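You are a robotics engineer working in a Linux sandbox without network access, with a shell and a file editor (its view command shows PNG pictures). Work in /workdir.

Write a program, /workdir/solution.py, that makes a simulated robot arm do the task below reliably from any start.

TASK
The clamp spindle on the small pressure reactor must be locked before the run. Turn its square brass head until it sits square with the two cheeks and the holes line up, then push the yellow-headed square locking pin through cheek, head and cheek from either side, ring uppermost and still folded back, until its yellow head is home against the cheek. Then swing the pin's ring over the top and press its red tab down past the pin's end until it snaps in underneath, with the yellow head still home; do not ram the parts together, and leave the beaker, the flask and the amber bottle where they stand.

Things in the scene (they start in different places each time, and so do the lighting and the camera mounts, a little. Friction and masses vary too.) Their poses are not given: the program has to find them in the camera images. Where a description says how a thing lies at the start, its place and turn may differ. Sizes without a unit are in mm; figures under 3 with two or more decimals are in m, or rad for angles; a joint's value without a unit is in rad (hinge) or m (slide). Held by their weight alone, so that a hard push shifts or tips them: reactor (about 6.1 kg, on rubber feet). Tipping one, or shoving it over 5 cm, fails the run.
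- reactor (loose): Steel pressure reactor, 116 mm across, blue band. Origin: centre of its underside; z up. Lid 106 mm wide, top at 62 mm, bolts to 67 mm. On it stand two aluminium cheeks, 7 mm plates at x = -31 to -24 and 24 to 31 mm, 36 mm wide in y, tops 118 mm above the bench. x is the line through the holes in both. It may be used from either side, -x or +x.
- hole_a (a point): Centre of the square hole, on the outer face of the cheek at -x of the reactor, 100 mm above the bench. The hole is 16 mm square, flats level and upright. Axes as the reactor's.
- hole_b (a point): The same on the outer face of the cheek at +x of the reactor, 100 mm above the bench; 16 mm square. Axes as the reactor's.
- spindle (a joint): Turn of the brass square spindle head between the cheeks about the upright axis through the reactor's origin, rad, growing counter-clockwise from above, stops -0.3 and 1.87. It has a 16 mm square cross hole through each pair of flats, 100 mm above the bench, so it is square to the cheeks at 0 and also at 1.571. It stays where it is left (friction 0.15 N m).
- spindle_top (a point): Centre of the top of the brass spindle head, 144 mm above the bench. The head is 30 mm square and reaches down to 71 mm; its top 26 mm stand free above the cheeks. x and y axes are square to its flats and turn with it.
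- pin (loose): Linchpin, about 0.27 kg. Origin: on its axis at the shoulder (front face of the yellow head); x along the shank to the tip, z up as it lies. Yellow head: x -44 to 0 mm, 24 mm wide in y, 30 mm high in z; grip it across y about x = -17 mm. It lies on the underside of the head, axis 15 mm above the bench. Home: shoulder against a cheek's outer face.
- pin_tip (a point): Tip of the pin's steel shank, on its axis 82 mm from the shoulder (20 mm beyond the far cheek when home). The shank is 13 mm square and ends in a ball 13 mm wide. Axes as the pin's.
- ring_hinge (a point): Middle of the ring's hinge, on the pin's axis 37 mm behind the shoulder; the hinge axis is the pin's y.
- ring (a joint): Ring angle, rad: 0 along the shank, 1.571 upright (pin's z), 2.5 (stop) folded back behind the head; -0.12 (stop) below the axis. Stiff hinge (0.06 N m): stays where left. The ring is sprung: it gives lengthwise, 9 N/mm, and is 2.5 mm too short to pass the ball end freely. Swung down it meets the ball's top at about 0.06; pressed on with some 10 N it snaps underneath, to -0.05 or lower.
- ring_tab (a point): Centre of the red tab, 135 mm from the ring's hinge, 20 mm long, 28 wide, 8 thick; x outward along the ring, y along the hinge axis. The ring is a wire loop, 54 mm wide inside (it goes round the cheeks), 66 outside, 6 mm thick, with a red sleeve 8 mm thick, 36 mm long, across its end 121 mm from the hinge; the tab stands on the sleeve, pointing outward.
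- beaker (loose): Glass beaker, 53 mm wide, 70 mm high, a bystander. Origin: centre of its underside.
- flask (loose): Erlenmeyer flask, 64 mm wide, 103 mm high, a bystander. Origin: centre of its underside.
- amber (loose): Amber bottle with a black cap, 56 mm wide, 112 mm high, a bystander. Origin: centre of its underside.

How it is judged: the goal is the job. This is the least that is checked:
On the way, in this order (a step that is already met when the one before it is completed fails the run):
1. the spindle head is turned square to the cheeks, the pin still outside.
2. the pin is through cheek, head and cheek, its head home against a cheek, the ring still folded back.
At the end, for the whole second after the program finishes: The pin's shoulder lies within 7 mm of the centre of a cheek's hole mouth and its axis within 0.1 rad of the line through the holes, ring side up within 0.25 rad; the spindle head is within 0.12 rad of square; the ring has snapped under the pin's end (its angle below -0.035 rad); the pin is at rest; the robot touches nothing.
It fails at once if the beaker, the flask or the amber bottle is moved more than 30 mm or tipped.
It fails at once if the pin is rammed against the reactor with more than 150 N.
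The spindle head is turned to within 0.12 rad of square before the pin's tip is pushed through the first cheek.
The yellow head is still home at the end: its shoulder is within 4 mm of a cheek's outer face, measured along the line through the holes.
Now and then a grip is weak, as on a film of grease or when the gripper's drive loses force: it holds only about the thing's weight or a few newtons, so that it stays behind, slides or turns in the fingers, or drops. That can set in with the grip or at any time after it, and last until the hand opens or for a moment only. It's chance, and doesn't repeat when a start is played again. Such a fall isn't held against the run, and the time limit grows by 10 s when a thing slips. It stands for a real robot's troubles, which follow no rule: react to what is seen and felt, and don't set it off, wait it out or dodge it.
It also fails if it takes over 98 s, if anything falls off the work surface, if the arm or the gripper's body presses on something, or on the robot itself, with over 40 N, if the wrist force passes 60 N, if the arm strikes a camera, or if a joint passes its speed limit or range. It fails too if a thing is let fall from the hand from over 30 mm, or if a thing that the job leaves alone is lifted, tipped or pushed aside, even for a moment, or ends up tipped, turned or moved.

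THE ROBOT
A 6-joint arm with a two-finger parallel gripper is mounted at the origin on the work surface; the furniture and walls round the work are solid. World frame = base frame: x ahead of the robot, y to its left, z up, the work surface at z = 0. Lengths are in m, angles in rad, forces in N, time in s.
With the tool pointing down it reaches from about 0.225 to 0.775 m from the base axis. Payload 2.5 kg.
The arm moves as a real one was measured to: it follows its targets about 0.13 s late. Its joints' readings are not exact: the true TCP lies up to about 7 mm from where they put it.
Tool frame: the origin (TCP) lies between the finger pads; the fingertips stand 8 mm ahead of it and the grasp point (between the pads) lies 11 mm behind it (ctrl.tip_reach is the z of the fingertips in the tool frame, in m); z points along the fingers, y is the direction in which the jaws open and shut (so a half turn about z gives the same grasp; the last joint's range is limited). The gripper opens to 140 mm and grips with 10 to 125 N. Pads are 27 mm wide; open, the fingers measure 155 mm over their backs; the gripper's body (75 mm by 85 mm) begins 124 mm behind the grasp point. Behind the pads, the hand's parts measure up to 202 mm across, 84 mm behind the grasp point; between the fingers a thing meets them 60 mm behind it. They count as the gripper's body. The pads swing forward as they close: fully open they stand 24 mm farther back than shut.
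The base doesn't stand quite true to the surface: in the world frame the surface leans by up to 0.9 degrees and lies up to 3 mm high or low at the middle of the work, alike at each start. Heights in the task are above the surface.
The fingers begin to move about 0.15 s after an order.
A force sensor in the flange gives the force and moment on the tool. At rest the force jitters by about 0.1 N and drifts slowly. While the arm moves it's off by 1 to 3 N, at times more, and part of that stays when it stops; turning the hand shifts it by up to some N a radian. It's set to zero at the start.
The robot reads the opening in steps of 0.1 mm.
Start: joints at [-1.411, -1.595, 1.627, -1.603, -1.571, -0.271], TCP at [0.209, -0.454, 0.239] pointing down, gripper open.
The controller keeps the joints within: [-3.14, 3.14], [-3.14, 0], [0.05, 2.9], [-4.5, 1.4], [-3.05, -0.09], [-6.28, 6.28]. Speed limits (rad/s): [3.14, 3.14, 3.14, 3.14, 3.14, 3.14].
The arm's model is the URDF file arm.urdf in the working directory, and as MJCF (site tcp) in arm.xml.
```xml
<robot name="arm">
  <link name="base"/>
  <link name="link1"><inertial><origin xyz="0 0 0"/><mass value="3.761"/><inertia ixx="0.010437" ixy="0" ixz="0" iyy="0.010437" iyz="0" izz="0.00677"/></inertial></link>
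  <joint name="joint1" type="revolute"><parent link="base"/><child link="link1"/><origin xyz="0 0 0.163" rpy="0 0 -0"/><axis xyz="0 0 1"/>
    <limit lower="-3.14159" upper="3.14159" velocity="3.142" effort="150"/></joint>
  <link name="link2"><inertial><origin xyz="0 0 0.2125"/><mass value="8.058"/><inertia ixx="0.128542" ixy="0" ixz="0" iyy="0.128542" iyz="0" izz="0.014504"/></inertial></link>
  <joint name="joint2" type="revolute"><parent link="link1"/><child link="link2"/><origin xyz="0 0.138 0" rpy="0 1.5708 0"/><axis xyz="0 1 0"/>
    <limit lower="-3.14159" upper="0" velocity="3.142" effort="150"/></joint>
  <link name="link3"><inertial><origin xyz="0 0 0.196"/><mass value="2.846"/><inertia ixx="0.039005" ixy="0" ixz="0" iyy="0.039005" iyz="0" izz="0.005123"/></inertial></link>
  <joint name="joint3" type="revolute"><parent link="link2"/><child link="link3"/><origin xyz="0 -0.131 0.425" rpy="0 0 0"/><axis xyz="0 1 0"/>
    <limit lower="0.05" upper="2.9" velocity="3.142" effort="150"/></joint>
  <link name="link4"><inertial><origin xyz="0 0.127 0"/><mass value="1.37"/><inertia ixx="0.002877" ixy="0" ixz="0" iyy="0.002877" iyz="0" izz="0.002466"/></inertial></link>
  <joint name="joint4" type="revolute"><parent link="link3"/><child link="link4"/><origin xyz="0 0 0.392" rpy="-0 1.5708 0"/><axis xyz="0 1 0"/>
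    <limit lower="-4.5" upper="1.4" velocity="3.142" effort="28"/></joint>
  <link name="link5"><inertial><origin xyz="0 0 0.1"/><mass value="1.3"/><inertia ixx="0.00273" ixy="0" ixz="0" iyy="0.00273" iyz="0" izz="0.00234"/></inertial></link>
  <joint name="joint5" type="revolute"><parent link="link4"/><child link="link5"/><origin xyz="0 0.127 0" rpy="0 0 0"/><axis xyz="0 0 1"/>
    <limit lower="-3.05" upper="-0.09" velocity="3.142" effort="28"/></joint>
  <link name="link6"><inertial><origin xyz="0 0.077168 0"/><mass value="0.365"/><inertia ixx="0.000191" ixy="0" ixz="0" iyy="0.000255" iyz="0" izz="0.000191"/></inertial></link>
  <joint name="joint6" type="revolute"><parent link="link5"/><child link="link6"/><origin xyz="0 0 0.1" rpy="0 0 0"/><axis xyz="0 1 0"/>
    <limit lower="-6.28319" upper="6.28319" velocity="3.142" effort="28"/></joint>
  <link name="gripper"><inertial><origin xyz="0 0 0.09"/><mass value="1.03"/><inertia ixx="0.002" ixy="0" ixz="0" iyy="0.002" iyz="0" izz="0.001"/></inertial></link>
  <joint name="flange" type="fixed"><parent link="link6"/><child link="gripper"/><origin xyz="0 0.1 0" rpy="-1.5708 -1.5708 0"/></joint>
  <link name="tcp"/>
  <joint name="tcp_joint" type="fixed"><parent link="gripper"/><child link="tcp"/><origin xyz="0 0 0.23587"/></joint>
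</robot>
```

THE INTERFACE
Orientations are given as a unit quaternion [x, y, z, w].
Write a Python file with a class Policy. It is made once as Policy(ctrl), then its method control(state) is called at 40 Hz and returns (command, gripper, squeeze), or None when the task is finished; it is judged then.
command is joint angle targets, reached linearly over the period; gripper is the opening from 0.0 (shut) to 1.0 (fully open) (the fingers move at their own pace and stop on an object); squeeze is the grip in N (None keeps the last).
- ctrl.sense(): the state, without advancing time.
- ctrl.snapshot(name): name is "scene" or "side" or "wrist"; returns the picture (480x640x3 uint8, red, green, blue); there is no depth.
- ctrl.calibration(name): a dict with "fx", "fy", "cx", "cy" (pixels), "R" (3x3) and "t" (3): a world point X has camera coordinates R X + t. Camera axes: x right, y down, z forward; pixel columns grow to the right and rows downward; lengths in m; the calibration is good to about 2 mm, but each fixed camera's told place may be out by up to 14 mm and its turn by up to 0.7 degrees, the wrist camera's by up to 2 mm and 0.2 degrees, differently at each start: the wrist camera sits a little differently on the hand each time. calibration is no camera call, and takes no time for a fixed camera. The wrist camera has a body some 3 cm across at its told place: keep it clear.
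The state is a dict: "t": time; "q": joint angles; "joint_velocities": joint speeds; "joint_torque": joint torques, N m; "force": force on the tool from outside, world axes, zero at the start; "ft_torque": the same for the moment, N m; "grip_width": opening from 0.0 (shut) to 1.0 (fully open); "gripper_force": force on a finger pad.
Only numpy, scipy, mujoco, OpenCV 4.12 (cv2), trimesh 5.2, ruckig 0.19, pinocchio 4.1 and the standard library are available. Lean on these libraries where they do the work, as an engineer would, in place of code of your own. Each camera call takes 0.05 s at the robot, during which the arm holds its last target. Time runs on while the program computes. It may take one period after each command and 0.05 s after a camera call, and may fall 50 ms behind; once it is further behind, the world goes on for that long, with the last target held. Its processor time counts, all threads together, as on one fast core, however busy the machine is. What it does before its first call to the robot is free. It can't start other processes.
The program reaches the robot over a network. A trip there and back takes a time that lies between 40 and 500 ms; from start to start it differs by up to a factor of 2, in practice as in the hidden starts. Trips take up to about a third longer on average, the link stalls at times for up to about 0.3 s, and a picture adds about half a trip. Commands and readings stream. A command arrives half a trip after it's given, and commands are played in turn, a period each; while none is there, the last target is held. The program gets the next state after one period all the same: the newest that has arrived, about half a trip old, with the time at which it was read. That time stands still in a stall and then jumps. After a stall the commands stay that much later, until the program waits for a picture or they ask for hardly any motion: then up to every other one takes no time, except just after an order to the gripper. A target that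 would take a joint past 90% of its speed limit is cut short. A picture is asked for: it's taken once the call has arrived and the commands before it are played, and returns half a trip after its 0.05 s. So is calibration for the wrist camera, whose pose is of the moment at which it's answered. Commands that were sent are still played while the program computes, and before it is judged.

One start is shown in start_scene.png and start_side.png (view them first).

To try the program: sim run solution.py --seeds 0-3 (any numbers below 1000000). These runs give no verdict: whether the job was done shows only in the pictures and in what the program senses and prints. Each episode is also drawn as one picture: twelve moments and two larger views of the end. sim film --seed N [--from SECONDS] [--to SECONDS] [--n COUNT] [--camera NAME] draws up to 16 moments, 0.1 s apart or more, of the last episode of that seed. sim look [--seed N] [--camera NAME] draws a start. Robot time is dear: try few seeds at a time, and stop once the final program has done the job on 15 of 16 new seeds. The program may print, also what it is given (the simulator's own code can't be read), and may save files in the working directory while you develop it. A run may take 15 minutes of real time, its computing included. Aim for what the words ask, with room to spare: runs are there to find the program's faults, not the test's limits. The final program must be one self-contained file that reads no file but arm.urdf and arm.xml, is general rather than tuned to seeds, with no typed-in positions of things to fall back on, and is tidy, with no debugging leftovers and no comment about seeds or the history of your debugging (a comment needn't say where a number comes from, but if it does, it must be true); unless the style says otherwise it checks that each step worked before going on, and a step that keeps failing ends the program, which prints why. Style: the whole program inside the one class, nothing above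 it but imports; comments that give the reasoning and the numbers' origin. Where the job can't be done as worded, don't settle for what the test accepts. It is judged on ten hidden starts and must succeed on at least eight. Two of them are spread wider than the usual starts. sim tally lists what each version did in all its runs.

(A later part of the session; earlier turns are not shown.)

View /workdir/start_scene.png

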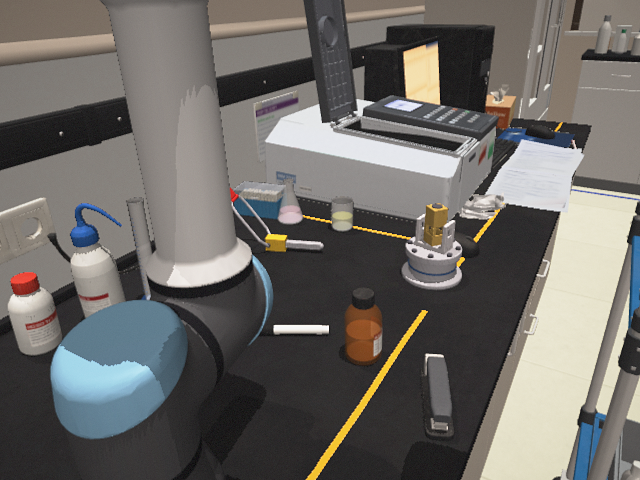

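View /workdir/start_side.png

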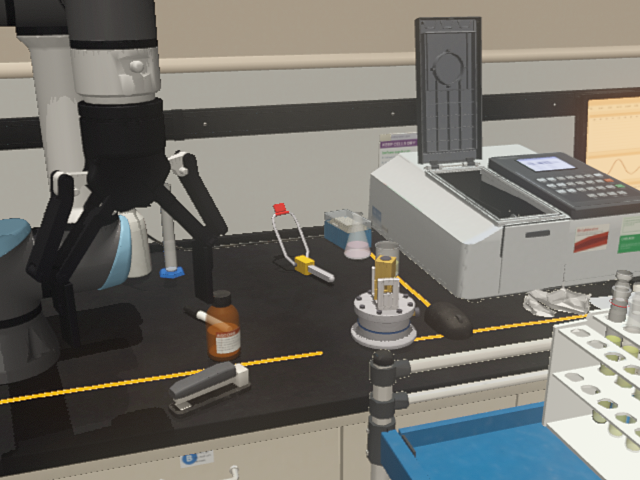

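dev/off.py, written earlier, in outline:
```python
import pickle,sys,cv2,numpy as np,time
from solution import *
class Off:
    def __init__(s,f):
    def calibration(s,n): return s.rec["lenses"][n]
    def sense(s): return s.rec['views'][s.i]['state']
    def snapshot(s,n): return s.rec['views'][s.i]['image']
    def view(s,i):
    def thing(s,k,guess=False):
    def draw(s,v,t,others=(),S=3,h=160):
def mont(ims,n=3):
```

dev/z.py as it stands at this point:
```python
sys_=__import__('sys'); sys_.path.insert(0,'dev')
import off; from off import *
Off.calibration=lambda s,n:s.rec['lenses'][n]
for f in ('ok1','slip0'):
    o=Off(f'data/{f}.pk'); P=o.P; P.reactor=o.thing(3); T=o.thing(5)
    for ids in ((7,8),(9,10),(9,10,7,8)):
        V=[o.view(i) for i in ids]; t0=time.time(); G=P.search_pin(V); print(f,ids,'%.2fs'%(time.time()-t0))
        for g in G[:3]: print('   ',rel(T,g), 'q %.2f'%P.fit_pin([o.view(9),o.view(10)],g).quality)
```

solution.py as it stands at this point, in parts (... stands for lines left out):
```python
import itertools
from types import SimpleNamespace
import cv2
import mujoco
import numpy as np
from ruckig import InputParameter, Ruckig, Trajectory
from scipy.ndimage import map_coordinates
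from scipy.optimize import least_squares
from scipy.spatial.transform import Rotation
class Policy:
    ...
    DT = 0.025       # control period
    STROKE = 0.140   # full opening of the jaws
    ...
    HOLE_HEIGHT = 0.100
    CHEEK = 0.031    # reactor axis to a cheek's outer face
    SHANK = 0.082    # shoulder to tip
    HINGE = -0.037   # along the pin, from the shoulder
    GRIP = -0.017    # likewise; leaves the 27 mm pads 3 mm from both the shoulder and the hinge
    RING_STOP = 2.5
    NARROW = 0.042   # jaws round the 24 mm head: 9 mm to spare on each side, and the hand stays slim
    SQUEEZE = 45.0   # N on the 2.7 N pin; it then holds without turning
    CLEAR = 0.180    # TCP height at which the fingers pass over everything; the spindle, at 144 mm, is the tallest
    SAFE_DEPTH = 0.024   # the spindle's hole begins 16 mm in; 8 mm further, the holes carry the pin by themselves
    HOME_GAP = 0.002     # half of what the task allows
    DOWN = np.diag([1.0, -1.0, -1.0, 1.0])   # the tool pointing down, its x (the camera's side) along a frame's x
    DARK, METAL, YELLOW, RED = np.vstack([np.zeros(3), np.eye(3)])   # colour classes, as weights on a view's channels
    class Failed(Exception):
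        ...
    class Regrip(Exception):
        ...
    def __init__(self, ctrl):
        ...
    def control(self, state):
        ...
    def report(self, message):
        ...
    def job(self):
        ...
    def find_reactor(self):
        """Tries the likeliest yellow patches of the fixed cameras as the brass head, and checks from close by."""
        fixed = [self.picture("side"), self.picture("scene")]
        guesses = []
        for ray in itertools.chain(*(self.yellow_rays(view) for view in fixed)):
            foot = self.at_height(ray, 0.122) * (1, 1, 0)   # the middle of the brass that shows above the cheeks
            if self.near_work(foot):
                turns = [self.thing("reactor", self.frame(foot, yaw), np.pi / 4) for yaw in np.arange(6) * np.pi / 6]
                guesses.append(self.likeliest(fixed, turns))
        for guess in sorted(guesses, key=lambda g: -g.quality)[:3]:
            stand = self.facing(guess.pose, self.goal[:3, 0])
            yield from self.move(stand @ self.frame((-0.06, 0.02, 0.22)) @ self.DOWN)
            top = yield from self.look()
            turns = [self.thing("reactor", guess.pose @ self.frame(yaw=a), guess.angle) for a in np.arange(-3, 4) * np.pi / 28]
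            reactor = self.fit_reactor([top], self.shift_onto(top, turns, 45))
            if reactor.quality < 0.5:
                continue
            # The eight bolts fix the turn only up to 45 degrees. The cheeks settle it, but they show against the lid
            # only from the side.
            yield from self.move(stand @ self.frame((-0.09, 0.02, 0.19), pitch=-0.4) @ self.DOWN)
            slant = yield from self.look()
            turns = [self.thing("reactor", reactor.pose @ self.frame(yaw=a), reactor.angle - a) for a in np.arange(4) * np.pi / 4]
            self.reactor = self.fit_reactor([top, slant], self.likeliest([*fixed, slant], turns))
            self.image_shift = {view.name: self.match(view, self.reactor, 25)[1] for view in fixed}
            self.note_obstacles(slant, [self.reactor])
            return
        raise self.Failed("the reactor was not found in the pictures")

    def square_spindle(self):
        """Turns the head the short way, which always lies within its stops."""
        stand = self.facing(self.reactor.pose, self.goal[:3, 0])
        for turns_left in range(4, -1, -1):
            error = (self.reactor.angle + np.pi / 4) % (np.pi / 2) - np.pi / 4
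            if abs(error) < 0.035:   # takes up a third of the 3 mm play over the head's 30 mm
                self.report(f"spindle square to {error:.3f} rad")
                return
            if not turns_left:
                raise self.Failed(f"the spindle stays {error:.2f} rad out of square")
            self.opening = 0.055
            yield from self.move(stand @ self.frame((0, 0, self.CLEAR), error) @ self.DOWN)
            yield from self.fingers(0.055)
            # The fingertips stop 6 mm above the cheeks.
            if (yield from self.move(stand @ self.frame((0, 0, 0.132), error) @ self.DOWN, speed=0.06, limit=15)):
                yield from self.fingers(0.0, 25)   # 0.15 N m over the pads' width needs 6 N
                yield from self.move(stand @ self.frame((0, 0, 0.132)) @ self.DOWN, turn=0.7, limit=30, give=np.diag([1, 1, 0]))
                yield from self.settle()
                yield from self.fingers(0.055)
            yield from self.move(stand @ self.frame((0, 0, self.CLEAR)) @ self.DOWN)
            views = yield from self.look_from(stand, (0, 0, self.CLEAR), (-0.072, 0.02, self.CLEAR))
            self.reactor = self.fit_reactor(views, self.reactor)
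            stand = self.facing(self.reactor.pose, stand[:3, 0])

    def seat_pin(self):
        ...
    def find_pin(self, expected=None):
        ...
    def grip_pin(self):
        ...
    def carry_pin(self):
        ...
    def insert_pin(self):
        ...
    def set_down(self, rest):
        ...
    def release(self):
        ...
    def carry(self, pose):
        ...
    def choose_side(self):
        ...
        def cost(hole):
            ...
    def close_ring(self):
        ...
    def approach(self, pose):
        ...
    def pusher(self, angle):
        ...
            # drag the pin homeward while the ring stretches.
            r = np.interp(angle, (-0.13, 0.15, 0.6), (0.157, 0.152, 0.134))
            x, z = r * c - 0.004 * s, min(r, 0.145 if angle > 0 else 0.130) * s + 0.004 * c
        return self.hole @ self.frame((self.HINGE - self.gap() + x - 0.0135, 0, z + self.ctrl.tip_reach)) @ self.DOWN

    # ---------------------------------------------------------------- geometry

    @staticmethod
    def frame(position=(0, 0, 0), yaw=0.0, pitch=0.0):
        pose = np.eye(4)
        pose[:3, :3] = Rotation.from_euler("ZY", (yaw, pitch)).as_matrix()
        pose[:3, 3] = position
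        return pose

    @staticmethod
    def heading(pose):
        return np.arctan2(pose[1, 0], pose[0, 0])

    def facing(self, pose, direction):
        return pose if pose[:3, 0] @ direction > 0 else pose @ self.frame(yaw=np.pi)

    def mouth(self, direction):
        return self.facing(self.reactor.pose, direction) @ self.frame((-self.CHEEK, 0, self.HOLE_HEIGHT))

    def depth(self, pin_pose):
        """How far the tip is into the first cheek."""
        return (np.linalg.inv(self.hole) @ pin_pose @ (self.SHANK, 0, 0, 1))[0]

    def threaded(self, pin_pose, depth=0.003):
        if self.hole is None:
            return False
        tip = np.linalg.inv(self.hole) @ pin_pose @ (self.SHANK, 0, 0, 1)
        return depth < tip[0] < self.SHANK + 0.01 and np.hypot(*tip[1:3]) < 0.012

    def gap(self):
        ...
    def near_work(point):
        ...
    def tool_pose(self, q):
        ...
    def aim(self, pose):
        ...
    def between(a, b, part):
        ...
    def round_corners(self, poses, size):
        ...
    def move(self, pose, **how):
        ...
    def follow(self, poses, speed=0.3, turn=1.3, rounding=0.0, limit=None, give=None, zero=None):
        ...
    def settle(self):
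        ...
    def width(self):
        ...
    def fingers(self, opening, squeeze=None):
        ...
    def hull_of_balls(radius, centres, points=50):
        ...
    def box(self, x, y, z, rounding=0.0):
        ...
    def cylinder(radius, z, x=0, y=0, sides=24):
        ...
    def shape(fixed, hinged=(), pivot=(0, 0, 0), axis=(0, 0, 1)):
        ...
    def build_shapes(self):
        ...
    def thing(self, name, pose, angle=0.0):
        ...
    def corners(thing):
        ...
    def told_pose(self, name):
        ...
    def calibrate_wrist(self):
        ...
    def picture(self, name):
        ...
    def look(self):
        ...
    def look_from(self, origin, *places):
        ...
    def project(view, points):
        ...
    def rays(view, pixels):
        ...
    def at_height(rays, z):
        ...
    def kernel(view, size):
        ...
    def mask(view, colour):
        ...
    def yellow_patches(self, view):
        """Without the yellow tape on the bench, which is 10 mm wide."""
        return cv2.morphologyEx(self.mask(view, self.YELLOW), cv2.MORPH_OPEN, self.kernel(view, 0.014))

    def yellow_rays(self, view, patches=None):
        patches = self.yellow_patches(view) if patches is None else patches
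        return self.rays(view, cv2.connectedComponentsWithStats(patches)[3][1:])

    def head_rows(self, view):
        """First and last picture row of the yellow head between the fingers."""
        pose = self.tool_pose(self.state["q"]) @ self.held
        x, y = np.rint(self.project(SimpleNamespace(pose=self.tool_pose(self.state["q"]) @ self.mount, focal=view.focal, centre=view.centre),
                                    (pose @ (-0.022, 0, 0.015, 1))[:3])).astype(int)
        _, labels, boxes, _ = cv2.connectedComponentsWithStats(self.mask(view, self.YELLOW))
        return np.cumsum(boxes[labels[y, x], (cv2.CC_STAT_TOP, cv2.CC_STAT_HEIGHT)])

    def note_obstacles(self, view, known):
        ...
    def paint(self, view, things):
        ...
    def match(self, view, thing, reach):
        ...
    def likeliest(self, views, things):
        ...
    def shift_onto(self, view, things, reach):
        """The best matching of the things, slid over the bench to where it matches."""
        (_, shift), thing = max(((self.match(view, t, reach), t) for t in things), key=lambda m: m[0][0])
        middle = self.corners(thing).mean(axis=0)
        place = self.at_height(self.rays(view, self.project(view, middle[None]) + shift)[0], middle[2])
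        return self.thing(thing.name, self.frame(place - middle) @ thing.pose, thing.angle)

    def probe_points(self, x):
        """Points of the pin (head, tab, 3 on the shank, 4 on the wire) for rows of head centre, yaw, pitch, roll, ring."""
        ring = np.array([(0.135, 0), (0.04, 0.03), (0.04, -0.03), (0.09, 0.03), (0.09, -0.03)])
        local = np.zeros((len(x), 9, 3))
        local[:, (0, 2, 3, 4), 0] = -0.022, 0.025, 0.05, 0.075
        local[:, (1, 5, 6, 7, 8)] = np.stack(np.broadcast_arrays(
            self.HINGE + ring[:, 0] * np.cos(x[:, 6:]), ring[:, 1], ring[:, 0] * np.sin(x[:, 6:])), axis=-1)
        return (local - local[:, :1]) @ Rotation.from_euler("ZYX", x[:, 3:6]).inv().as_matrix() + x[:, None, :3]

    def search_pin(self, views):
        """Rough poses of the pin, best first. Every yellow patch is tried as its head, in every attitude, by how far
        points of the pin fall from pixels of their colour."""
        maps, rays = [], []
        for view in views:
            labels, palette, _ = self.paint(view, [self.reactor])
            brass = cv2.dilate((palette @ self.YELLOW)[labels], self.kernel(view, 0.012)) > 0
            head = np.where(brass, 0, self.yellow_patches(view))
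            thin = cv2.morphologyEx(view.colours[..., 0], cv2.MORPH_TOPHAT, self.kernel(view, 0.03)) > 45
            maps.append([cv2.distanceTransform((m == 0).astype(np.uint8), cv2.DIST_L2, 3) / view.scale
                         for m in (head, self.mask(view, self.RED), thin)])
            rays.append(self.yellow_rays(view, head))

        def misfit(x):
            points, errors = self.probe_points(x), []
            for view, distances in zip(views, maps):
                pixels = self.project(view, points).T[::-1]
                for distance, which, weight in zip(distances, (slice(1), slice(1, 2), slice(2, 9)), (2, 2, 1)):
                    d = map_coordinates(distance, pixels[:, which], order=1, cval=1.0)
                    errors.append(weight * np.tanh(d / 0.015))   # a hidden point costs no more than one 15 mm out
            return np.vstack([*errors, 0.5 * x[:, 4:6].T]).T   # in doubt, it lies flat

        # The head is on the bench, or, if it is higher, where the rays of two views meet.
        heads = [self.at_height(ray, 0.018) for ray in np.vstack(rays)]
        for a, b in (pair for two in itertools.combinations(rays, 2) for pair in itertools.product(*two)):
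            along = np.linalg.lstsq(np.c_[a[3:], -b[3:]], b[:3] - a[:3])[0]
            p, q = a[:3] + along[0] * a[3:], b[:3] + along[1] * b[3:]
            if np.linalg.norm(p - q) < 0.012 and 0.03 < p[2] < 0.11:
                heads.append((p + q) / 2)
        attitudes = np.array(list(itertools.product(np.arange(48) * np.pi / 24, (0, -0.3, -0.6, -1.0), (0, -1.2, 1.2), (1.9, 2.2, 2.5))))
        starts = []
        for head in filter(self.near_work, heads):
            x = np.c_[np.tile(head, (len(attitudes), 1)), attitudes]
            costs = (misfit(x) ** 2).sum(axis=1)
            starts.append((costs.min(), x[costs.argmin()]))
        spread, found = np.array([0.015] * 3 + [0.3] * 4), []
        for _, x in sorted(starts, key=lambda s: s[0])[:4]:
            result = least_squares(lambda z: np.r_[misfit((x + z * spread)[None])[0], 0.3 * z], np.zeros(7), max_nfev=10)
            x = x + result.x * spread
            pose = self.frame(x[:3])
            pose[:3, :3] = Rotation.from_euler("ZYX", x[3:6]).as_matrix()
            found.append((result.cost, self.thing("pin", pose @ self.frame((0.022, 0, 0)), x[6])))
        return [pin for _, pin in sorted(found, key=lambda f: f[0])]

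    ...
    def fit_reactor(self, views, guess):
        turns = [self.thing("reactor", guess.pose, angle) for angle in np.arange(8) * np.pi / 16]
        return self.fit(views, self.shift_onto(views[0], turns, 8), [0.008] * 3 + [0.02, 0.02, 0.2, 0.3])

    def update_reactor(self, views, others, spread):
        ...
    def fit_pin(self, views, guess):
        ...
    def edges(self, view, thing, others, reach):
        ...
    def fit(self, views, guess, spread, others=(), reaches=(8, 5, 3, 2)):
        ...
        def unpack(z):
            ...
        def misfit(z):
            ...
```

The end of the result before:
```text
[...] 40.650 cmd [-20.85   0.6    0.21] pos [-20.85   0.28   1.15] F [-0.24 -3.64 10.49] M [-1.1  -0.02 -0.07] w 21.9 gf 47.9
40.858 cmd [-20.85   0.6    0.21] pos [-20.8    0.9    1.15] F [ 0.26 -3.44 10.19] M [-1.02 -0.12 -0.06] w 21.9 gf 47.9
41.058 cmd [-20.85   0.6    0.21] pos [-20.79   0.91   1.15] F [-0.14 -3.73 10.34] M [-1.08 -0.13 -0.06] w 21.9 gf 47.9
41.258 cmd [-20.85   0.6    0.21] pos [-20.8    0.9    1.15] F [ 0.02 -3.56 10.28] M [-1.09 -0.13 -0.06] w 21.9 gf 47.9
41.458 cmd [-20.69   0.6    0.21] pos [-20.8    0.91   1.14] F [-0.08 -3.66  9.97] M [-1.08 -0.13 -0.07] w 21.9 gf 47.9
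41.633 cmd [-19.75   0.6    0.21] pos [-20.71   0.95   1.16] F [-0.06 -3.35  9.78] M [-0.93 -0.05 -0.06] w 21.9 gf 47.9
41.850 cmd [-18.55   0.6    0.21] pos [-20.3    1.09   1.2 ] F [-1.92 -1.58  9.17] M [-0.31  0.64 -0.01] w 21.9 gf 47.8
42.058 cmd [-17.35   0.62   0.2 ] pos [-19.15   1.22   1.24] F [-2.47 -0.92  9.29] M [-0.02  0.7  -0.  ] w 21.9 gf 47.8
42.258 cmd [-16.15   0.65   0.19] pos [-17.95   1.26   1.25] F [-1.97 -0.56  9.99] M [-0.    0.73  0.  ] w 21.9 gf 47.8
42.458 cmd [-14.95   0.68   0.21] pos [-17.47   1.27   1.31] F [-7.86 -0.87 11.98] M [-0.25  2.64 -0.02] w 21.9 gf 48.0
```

```bash
cd /workdir; for p in 3:985119 6:870919 7:809423 8:073634 9:909534 10:785184 11:834493 12:880357; do cp data/r_${p#*:}.pk data/f${p%:*}.pk; done; cat > dev/z.py <<'E'
sys_=__import__('sys'); sys_.path.insert(0,'dev')
from off import *
ims=[]
o=Off('data/f7.pk')
for i in (1,2,3):
    v=o.view(i); im=v.image[...,::-1].copy(); im[o.P.yellow_patches(v)>0]=(255,0,255); ims.append(im); print(v.scale,o.P.kernel(v,.014).shape,o.P.at_height(o.P.yellow_rays(v),.122))
o=Off('data/f3.pk')
for i in (1,2,4): ims.append(o.view(i).image[...,::-1])
mont(ims)
E
python dev/z.py
```

View /workdir/m.png

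```text
400.64974288163245 (7, 7) [[0.456 0.037 0.122]]
394.7868280224185 (7, 7) [[ 0.051 -0.18   0.122]]
1074.2382744355637 (15, 15) [[ 0.357 -0.081  0.122]
 [ 0.521  0.235  0.122]]
```

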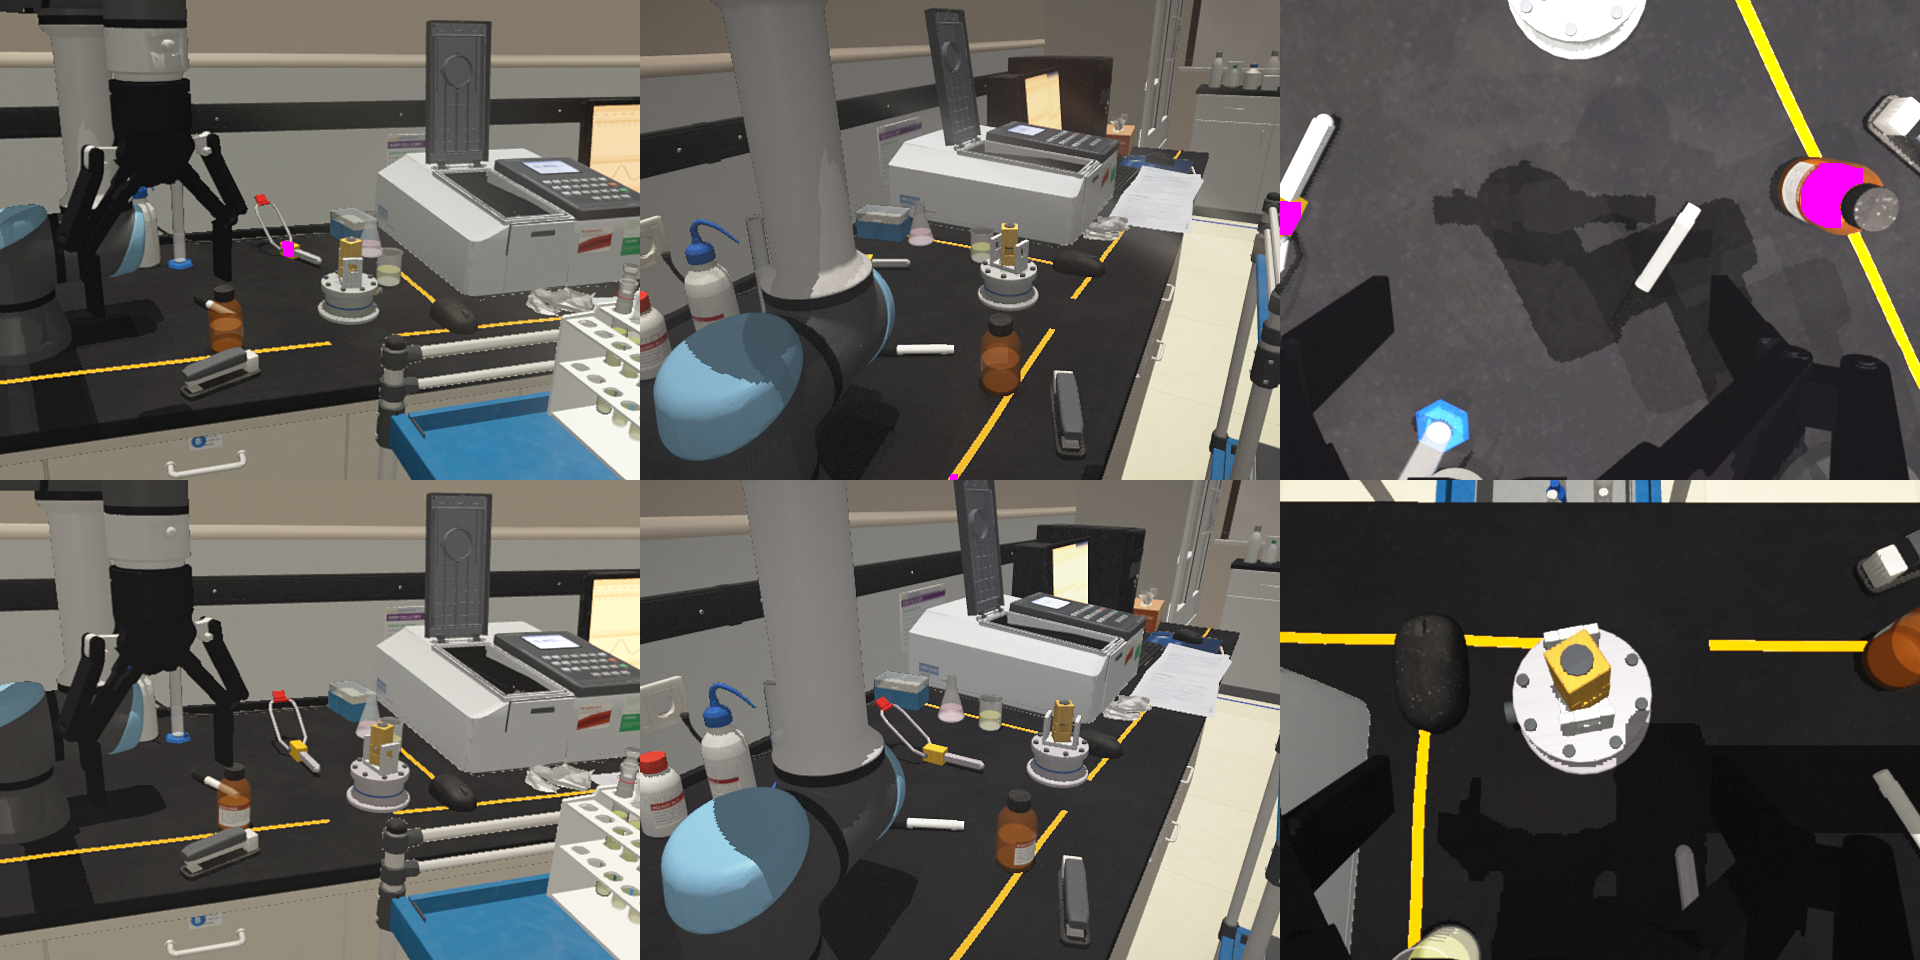

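```bash
cd /workdir; cat > dev/z.py <<'E'
sys_=__import__('sys'); sys_.path.insert(0,'dev')
from off import *
for f in 'f3 f6 f8 f9 f10 f11 f12 pr2 pr4 pr5 ok1 slip0'.split():
    o=Off(f'data/{f}.pk'); P=o.P; R=o.thing(2); out=[]
    for i in (1,2,3):
        v=o.view(i); 
        if i<3: v.centre=v.centre+P.match(v,R,25)[1]
        lab,pal,_=P.paint(v,[R]); m=cv2.erode((pal@P.YELLOW)[lab],np.ones((3,3)))>0; c=v.colours[m]
        out.append('Y %s Y/L %s'%(np.percentile(c[:,1],[10,50]).round(),np.percentile(c[:,1]/(c[:,0]+1),[10,50]).round(2)))
    print(f,out)
o=Off('data/f7.pk'); v=o.view(1); print(v.colours[245:256,340:360:3,1], v.colours[245:256,340:360:3,0])
for f in 'pr2 pr4 pr5 ok1 slip0'.split():
    o=Off(f'data/{f}.pk'); P=o.P; R=o.thing(3); T=o.thing(5); out=[]
    for i in (7,8,9):
        v=o.view(i)
        if i<9: v.centre=v.centre+P.match(v,T,15)[1]
        lab,pal,_=P.paint(v,[T])
        for k in (1,2):
            m=cv2.erode(pal[:,k][lab],np.ones((3,3)))>0; c=v.colours[m]
            if len(c): out.append('%s %s /L %s'%('YR'[k-1],np.percentile(c[:,k],[10,50]).round(),np.percentile(c[:,k]/(c[:,0]+1),[10]).round(2)))
    print(f,out)
E
python dev/z.py
```

```text
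f3 ['Y [ 7. 52.] Y/L [0.06 1.  ]', 'Y [39. 44.] Y/L [0.71 0.78]', 'Y [ 55. 130.] Y/L [1.11 1.33]']
f6 ['Y [58. 66.] Y/L [0.9  1.02]', 'Y [40. 44.] Y/L [0.57 0.64]', 'Y [128. 136.] Y/L [1.12 1.27]']
f8 ['Y [54. 62.] Y/L [0.87 0.98]', 'Y [40. 46.] Y/L [0.61 0.7 ]', 'Y [ 66. 121.] Y/L [1.59 1.74]']
f9 ['Y [48. 53.] Y/L [0.79 0.88]', 'Y [42. 45.] Y/L [0.77 0.85]', 'Y [ 94. 108.] Y/L [0.68 0.78]']
f10 ['Y [60. 73.] Y/L [0.74 0.84]', 'Y [46. 69.] Y/L [0.58 0.74]', 'Y [82. 87.] Y/L [1.56 1.85]']
f11 ['Y [10. 69.] Y/L [0.06 0.83]', 'Y [58. 61.] Y/L [0.83 0.89]', 'Y [130. 139.] Y/L [1.42 1.5 ]']
f12 ['Y [50. 55.] Y/L [0.88 1.04]', 'Y [34. 40.] Y/L [0.54 0.67]', 'Y [118. 125.] Y/L [0.89 1.01]']
pr2 ['Y [63. 67.] Y/L [0.96 1.03]', 'Y [51. 63.] Y/L [0.81 0.88]', 'Y [77. 82.] Y/L [1.44 1.63]']
pr4 ['Y [50. 57.] Y/L [0.88 0.95]', 'Y [32. 51.] Y/L [0.59 0.75]', 'Y [45. 83.] Y/L [0.89 1.35]']
pr5 ['Y [58. 65.] Y/L [1.11 1.27]', 'Y [46. 54.] Y/L [0.86 0.96]', 'Y [106. 123.] Y/L [0.72 0.94]']
ok1 ['Y [60. 66.] Y/L [1.   1.05]', 'Y [44. 55.] Y/L [0.77 0.85]', 'Y [112. 119.] Y/L [0.98 1.07]']
slip0 ['Y [60. 64.] Y/L [0.91 0.97]', 'Y [46. 49.] Y/L [0.61 0.65]', 'Y [ 94. 104.] Y/L [1.2  1.26]']
[[42. 48. 49. 43. 43. 48. 48.]
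 [43. 50. 50. 45. 47. 49. 47.]
 [39. 50. 51. 46. 49. 49. 47.]
 [33. 48. 52. 48. 48. 49. 48.]
 [43. 49. 51. 49. 47. 50. 48.]
 [47. 48. 52. 49. 47. 50. 49.]
 [48. 48. 52. 49. 48. 50. 49.]
 [49. 49. 50. 50. 49. 49. 49.]
 [47. 49. 49. 50. 48. 48. 48.]
 [47. 49. 51. 48. 47. 47. 49.]
 [47. 50. 52. 51. 50. 49. 49.]] [[ 54.  58.  56.  55.  56.  58.  61.]
 [ 53.  56.  56.  57.  57.  59.  59.]
 [ 73.  55.  56.  56.  57.  59.  59.]
 [109.  58.  57.  59.  58.  58.  59.]
 [ 82.  55.  57.  57.  58.  58.  59.]
 [ 63.  57.  56.  58.  58.  56.  58.]
 [ 60.  56.  56.  57.  57.  57.  58.]
 [ 61.  55.  56.  57.  57.  57.  56.]
 [ 62.  54.  58.  56.  56.  56.  57.]
 [ 61.  55.  55.  58.  55.  57.  55.]
 [ 61.  51.  52.  51.  51.  52.  52.]]
pr2 ['Y [ 6. 97.] /L [0.03]', 'R [ 77. 122.] /L [1.04]', 'Y [ 3. 93.] /L [0.01]', 'R [ 90. 128.] /L [1.97]', 'Y [216. 223.] /L [5.74]', 'R [116. 177.] /L [1.55]']
pr4 ['Y [ 3. 88.] /L [0.02]', 'R [ 47. 127.] /L [0.81]', 'Y [79. 85.] /L [1.72]', 'R [ 84. 132.] /L [1.91]', 'Y [188. 198.] /L [2.81]', 'R [ 80. 132.] /L [0.78]']
pr5 ['Y [ 4. 94.] /L [0.03]', 'R [102. 112.] /L [1.32]', 'Y [ 1. 71.] /L [0.01]', 'R [105. 158.] /L [2.85]', 'Y [214. 226.] /L [5.92]', 'R [154. 191.] /L [3.86]']
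ok1 ['Y [  6. 107.] /L [0.05]', 'R [121. 150.] /L [1.75]', 'Y [10. 97.] /L [0.08]', 'R [121. 151.] /L [2.79]', 'Y [224. 231.] /L [7.5]', 'R [144. 151.] /L [5.46]']
slip0 ['Y [  5. 107.] /L [0.03]', 'R [ 30. 138.] /L [0.42]', 'Y [49. 83.] /L [0.86]', 'R [ 56. 115.] /L [1.19]', 'Y [164. 171.] /L [6.]', 'R [158. 187.] /L [3.14]']
```

```bash
cd /workdir; python - <<'E'
s=open('solution.py').read()
a=s.index('        fixed = [self.picture("side"), self.picture("scene")]\n'); b=s.index('    def square_spindle')
s=s[:a]+'''        fixed = [self.picture("side"), self.picture("scene")]
        for guess in self.search_reactor(fixed)[:3]:
            stand = self.facing(guess.pose, self.goal[:3, 0])
            yield from self.move(stand @ self.frame((-0.06, 0.02, 0.22)) @ self.DOWN)
            top = yield from self.look()
            reactor = self.fit_reactor([top], self.shift_onto(top, [guess], 45))
            if reactor.quality < 0.65:
                continue
            # The eight bolts fix the turn only up to 45 degrees. The cheeks settle it, but they show against the lid
            # only from the side.
            yield from self.move(stand @ self.frame((-0.09, 0.02, 0.19), pitch=-0.4) @ self.DOWN)
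            slant = yield from self.look()
            turns = [self.turned(reactor, a) for a in np.arange(4) * np.pi / 4]
            self.reactor = self.fit_reactor([top, slant], self.likeliest([*fixed, slant], turns))
            self.image_shift = {view.name: self.match(view, self.reactor, 25)[1] for view in fixed}
            self.note_obstacles(slant, [self.reactor])
            return
        raise self.Failed("the reactor was not found in the pictures")

'''+s[b:]
s=s.replace('''    def probe_points(self, x):''','''    def turned(self, reactor, yaw):
        """The reactor turned under its spindle."""
        return self.thing("reactor", reactor.pose @ self.frame(yaw=yaw), reactor.angle - yaw)

    def search_reactor(self, views):
        """Rough poses of the reactor, best first. Every yellowish patch is tried as its brass head."""
        guesses = []
        for view in views:
            for ray in self.patch_rays(view, self.mask(view, self.YELLOW, 25, 0.45)):   # shaded brass reads 32 and 0.54
                foot = self.at_height(ray, 0.122) * (1, 1, 0)   # the middle of the brass that shows
                if self.near_work(foot):
                    turns = [self.thing("reactor", self.frame(foot, yaw), np.pi / 4) for yaw in np.arange(6) * np.pi / 6]
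                    guesses.append(self.likeliest(views, turns))
        return sorted(guesses, key=lambda g: -g.quality)

    def probe_points(self, x):''')
s=s.replace('''        turns = [self.thing("reactor", guess.pose, angle) for angle in np.arange(8) * np.pi / 16]
        return self.fit(views, self.shift_onto(views[0], turns, 8), [0.008] * 3 + [0.02, 0.02, 0.2, 0.3])
''','''        """Edges are found only from close by, so the spindle's turn and the bolts' are first searched for in steps."""
        spread = [0.008] * 3 + [0.02, 0.02, 0.2, 0.3]
        turns = [self.thing("reactor", guess.pose, angle) for angle in np.arange(8) * np.pi / 16]
        reactor = self.fit(views, self.shift_onto(views[0], turns, 8), spread, reaches=(8, 4))
        turns = [self.turned(reactor, yaw) for yaw in np.arange(-3, 4) * np.pi / 28]
        reactor = max(turns, key=lambda t: sum(len(o.pixels) for view in views if (o := self.edges(view, t, (), 4))))
        return self.fit(views, reactor, spread)
''')
a=s.index('    @staticmethod\n    def mask('); b=s.index('    def head_rows')
s=s[:a]+'''    @staticmethod
    def mask(view, colour, least=50, share=0.7):
        """Pixels with at least so much of a colour, and such a share of their strongest channel. The pin's yellow and
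        red were seen to read 70 or more."""
        strength = view.colours @ colour
        return ((strength > least) & (strength > share * view.colours.max(axis=2))).astype(np.uint8)

    def patches(self, view, mask):
        """Without the yellow tape on the bench, which is about 10 mm wide."""
        return cv2.morphologyEx(mask, cv2.MORPH_OPEN, self.kernel(view, 0.012))

    def patch_rays(self, view, mask):
        return self.rays(view, cv2.connectedComponentsWithStats(self.patches(view, mask))[3][1:])

'''+s[b:]
s=s.replace("head = np.where(brass, 0, self.yellow_patches(view))","head = np.where(brass, 0, self.patches(view, self.mask(view, self.YELLOW)))").replace("self.yellow_rays(view, head)","self.patch_rays(view, head)")
open('solution.py','w').write(s)
E
cat > dev/z.py <<'E'
sys_=__import__('sys'); sys_.path.insert(0,'dev')
from off import *
for f in 'f7 f3 f6 f8 f9 f10 f11 f12 pr2 pr4 pr5 ok1 slip0'.split():
    o=Off(f'data/{f}.pk'); P=o.P; F=[o.view(1),o.view(2)]; t0=time.time(); G=P.search_reactor(F)
    print(f,'%.2fs'%(time.time()-t0),[(round(g.quality,2),(g.pose[:2,3]*1e3).round().tolist(),round(float(P.heading(g.pose)),1)) for g in G[:4]],len(G))
    if f=='f7': continue
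    top,sl=o.view(3),o.view(4); qs=[]
    for a in np.arange(6)*np.pi/6:
        r=P.fit_reactor([top],P.shift_onto(top,[P.thing('reactor',P.frame(G[0].pose[:3,3],a),.8)],45)); qs.append(r.quality)
    r=P.fit_reactor([top],P.shift_onto(top,[G[0]],45)); print('   q',np.array(qs),r.quality,P.heading(r.pose))
    T=[P.turned(r,a) for a in np.arange(4)*np.pi/4]
    S=np.array([[P.match(v,t,20)[0] for t in T] for v in F+[sl,top]]); b=S[:3].sum(0).argmax()
    print('   margins',S[:,b]-np.delete(S,b,1).max(1),'sum',np.sort(S[:3].sum(0))[-1]-np.sort(S[:3].sum(0))[-2],'fitq',np.array([P.fit([top,sl],t,[.008]*3+[.02,.02,.2,.3],reaches=(3,2)).quality for t in T]),b)
E
OMP_NUM_THREADS=1 python dev/z.py
```

```text
f7 2.63s [(0.92, [569.0, 10.0], 1.6), (0.83, [552.0, -19.0], 1.6), (0.7, [402.0, -350.0], 2.6), (0.69, [414.0, -350.0], 2.6)] 34
f3 2.66s [(1.05, [609.0, -90.0], 1.6), (0.75, [563.0, -77.0], 2.1), (0.7, [662.0, -365.0], 1.0), (0.69, [582.0, -363.0], 1.0)] 36
   q [0.817 0.832 0.84  0.865 0.852 0.828] 0.8648648648648649 1.7622735129056042
   margins [0.06  0.057 0.005 0.004] sum 0.12886768579483032 fitq [0.837 0.799 0.801 0.806] 0
f6 1.59s [(1.5, [555.0, 56.0], 1.6), (1.45, [532.0, 31.0], 1.6), (0.79, [531.0, -37.0], 0.5), (0.7, [593.0, -332.0], 1.0)] 31
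   q [0.88  0.876 0.874 0.903 0.858 0.868] 0.9028776978417267 1.4838778261688783
   margins [0.112 0.035 0.015 0.   ] sum 0.20099717378616333 fitq [0.824 0.791 0.792 0.793] 0
f8 1.12s [(1.27, [540.0, -82.0], 2.1), (1.2, [550.0, -117.0], 1.6), (0.68, [550.0, -365.0], 1.0), (0.68, [590.0, -368.0], 1.0)] 21
   q [0.861 0.845 0.839 0.844 0.858 0.831] 0.8576998050682261 1.7730866667431395
   margins [0.088 0.069 0.005 0.003] sum 0.16856414079666138 fitq [0.86  0.814 0.805 0.8  ] 0
f9 1.95s [(1.13, [577.0, -1.0], 2.1), (1.08, [559.0, -9.0], 2.1), (0.67, [548.0, -360.0], 1.0), (0.67, [576.0, -362.0], 1.0)] 31
   q [0.846 0.838 0.856 0.866 0.86  0.827] 0.8601134215500945 1.7658042197167414
   margins [ 0.066  0.059  0.01  -0.002] sum 0.14536744356155396 fitq [0.812 0.784 0.802 0.799] 0
f10 0.87s [(1.18, [639.0, 52.0], 1.6), (1.1, [613.0, 7.0], 1.6), (0.87, [613.0, -44.0], 2.1), (0.83, [584.0, -51.0], 1.6)] 16
   q [0.834 0.861 0.844 0.855 0.846 0.864] 0.8550458715596331 1.645541868882752
   margins [0.028 0.027 0.008 0.   ] sum 0.06217461824417114 fitq [0.833 0.821 0.814 0.799] 0
f11 1.69s [(1.45, [501.0, -61.0], 2.1), (1.11, [442.0, -102.0], 1.6), (0.94, [488.0, -144.0], 1.6), (0.75, [463.0, -157.0], 1.6)] 23
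   q [0.836 0.847 0.846 0.85  0.837 0.841] 0.833634719710669 1.7836444431449328
   margins [0.093 0.05  0.011 0.001] sum 0.16171950101852417 fitq [0.815 0.789 0.783 0.791] 0
f12 2.12s [(1.22, [582.0, -109.0], 1.6), (1.08, [547.0, -135.0], 1.0), (0.7, [579.0, -344.0], 1.0), (0.69, [658.0, -346.0], 1.0)] 28
   q [0.871 0.876 0.875 0.884 0.881 0.864] 0.8820326678765881 1.3462418721360396
   margins [ 0.133  0.037  0.013 -0.   ] sum 0.1853378415107727 fitq [0.834 0.794 0.817 0.821] 0
pr2 1.59s [(1.29, [623.0, -148.0], 1.0), (0.9, [553.0, -171.0], 1.0), (0.67, [117.0, -332.0], 0.0), (0.66, [406.0, -331.0], 2.6)] 21
   q [0.81  0.831 0.847 0.846 0.826 0.832] 0.8473967684021544 1.2847400577614607
   margins [0.131 0.035 0.009 0.   ] sum 0.18080425262451172 fitq [0.777 0.757 0.752 0.742] 0
pr4 1.34s [(1.19, [592.0, -128.0], 1.0), (1.13, [560.0, -121.0], 1.0), (0.69, [663.0, -361.0], 1.0), (0.66, [580.0, -358.0], 1.0)] 19
   q [0.83  0.85  0.86  0.856 0.835 0.836] 0.8596837944664032 1.276624221271307
   margins [0.115 0.043 0.009 0.004] sum 0.18262290954589844 fitq [0.83  0.805 0.784 0.795] 0
pr5 2.12s [(1.33, [471.0, 16.0], 1.6), (1.27, [437.0, -31.0], 1.6), (0.98, [510.0, -42.0], 1.0), (0.84, [449.0, -82.0], 0.5)] 30
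   q [0.855 0.853 0.862 0.895 0.877 0.864] 0.895117540687161 1.4223385803282134
   margins [0.132 0.034 0.    0.001] sum 0.20266640186309814 fitq [0.828 0.8   0.789 0.806] 0
ok1 1.87s [(1.12, [550.0, 38.0], 2.1), (0.97, [571.0, 1.0], 2.1), (0.71, [591.0, -368.0], 1.0), (0.71, [580.0, -367.0], 1.0)] 26
   q [0.806 0.814 0.819 0.836 0.838 0.781] 0.8380952380952381 1.882907616003373
   margins [0.042 0.062 0.006 0.001] sum 0.10987257957458496 fitq [0.837 0.783 0.788 0.784] 0
slip0 2.11s [(1.31, [523.0, -56.0], 1.0), (1.25, [505.0, -67.0], 1.0), (0.71, [139.0, -352.0], 0.0), (0.69, [411.0, -361.0], 2.6)] 28
   q [0.772 0.803 0.794 0.796 0.772 0.792] 0.793713163064833 1.230587412689487
   margins [0.151 0.054 0.017 0.002] sum 0.23467230796813965 fitq [0.815 0.784 0.769 0.791] 0
```

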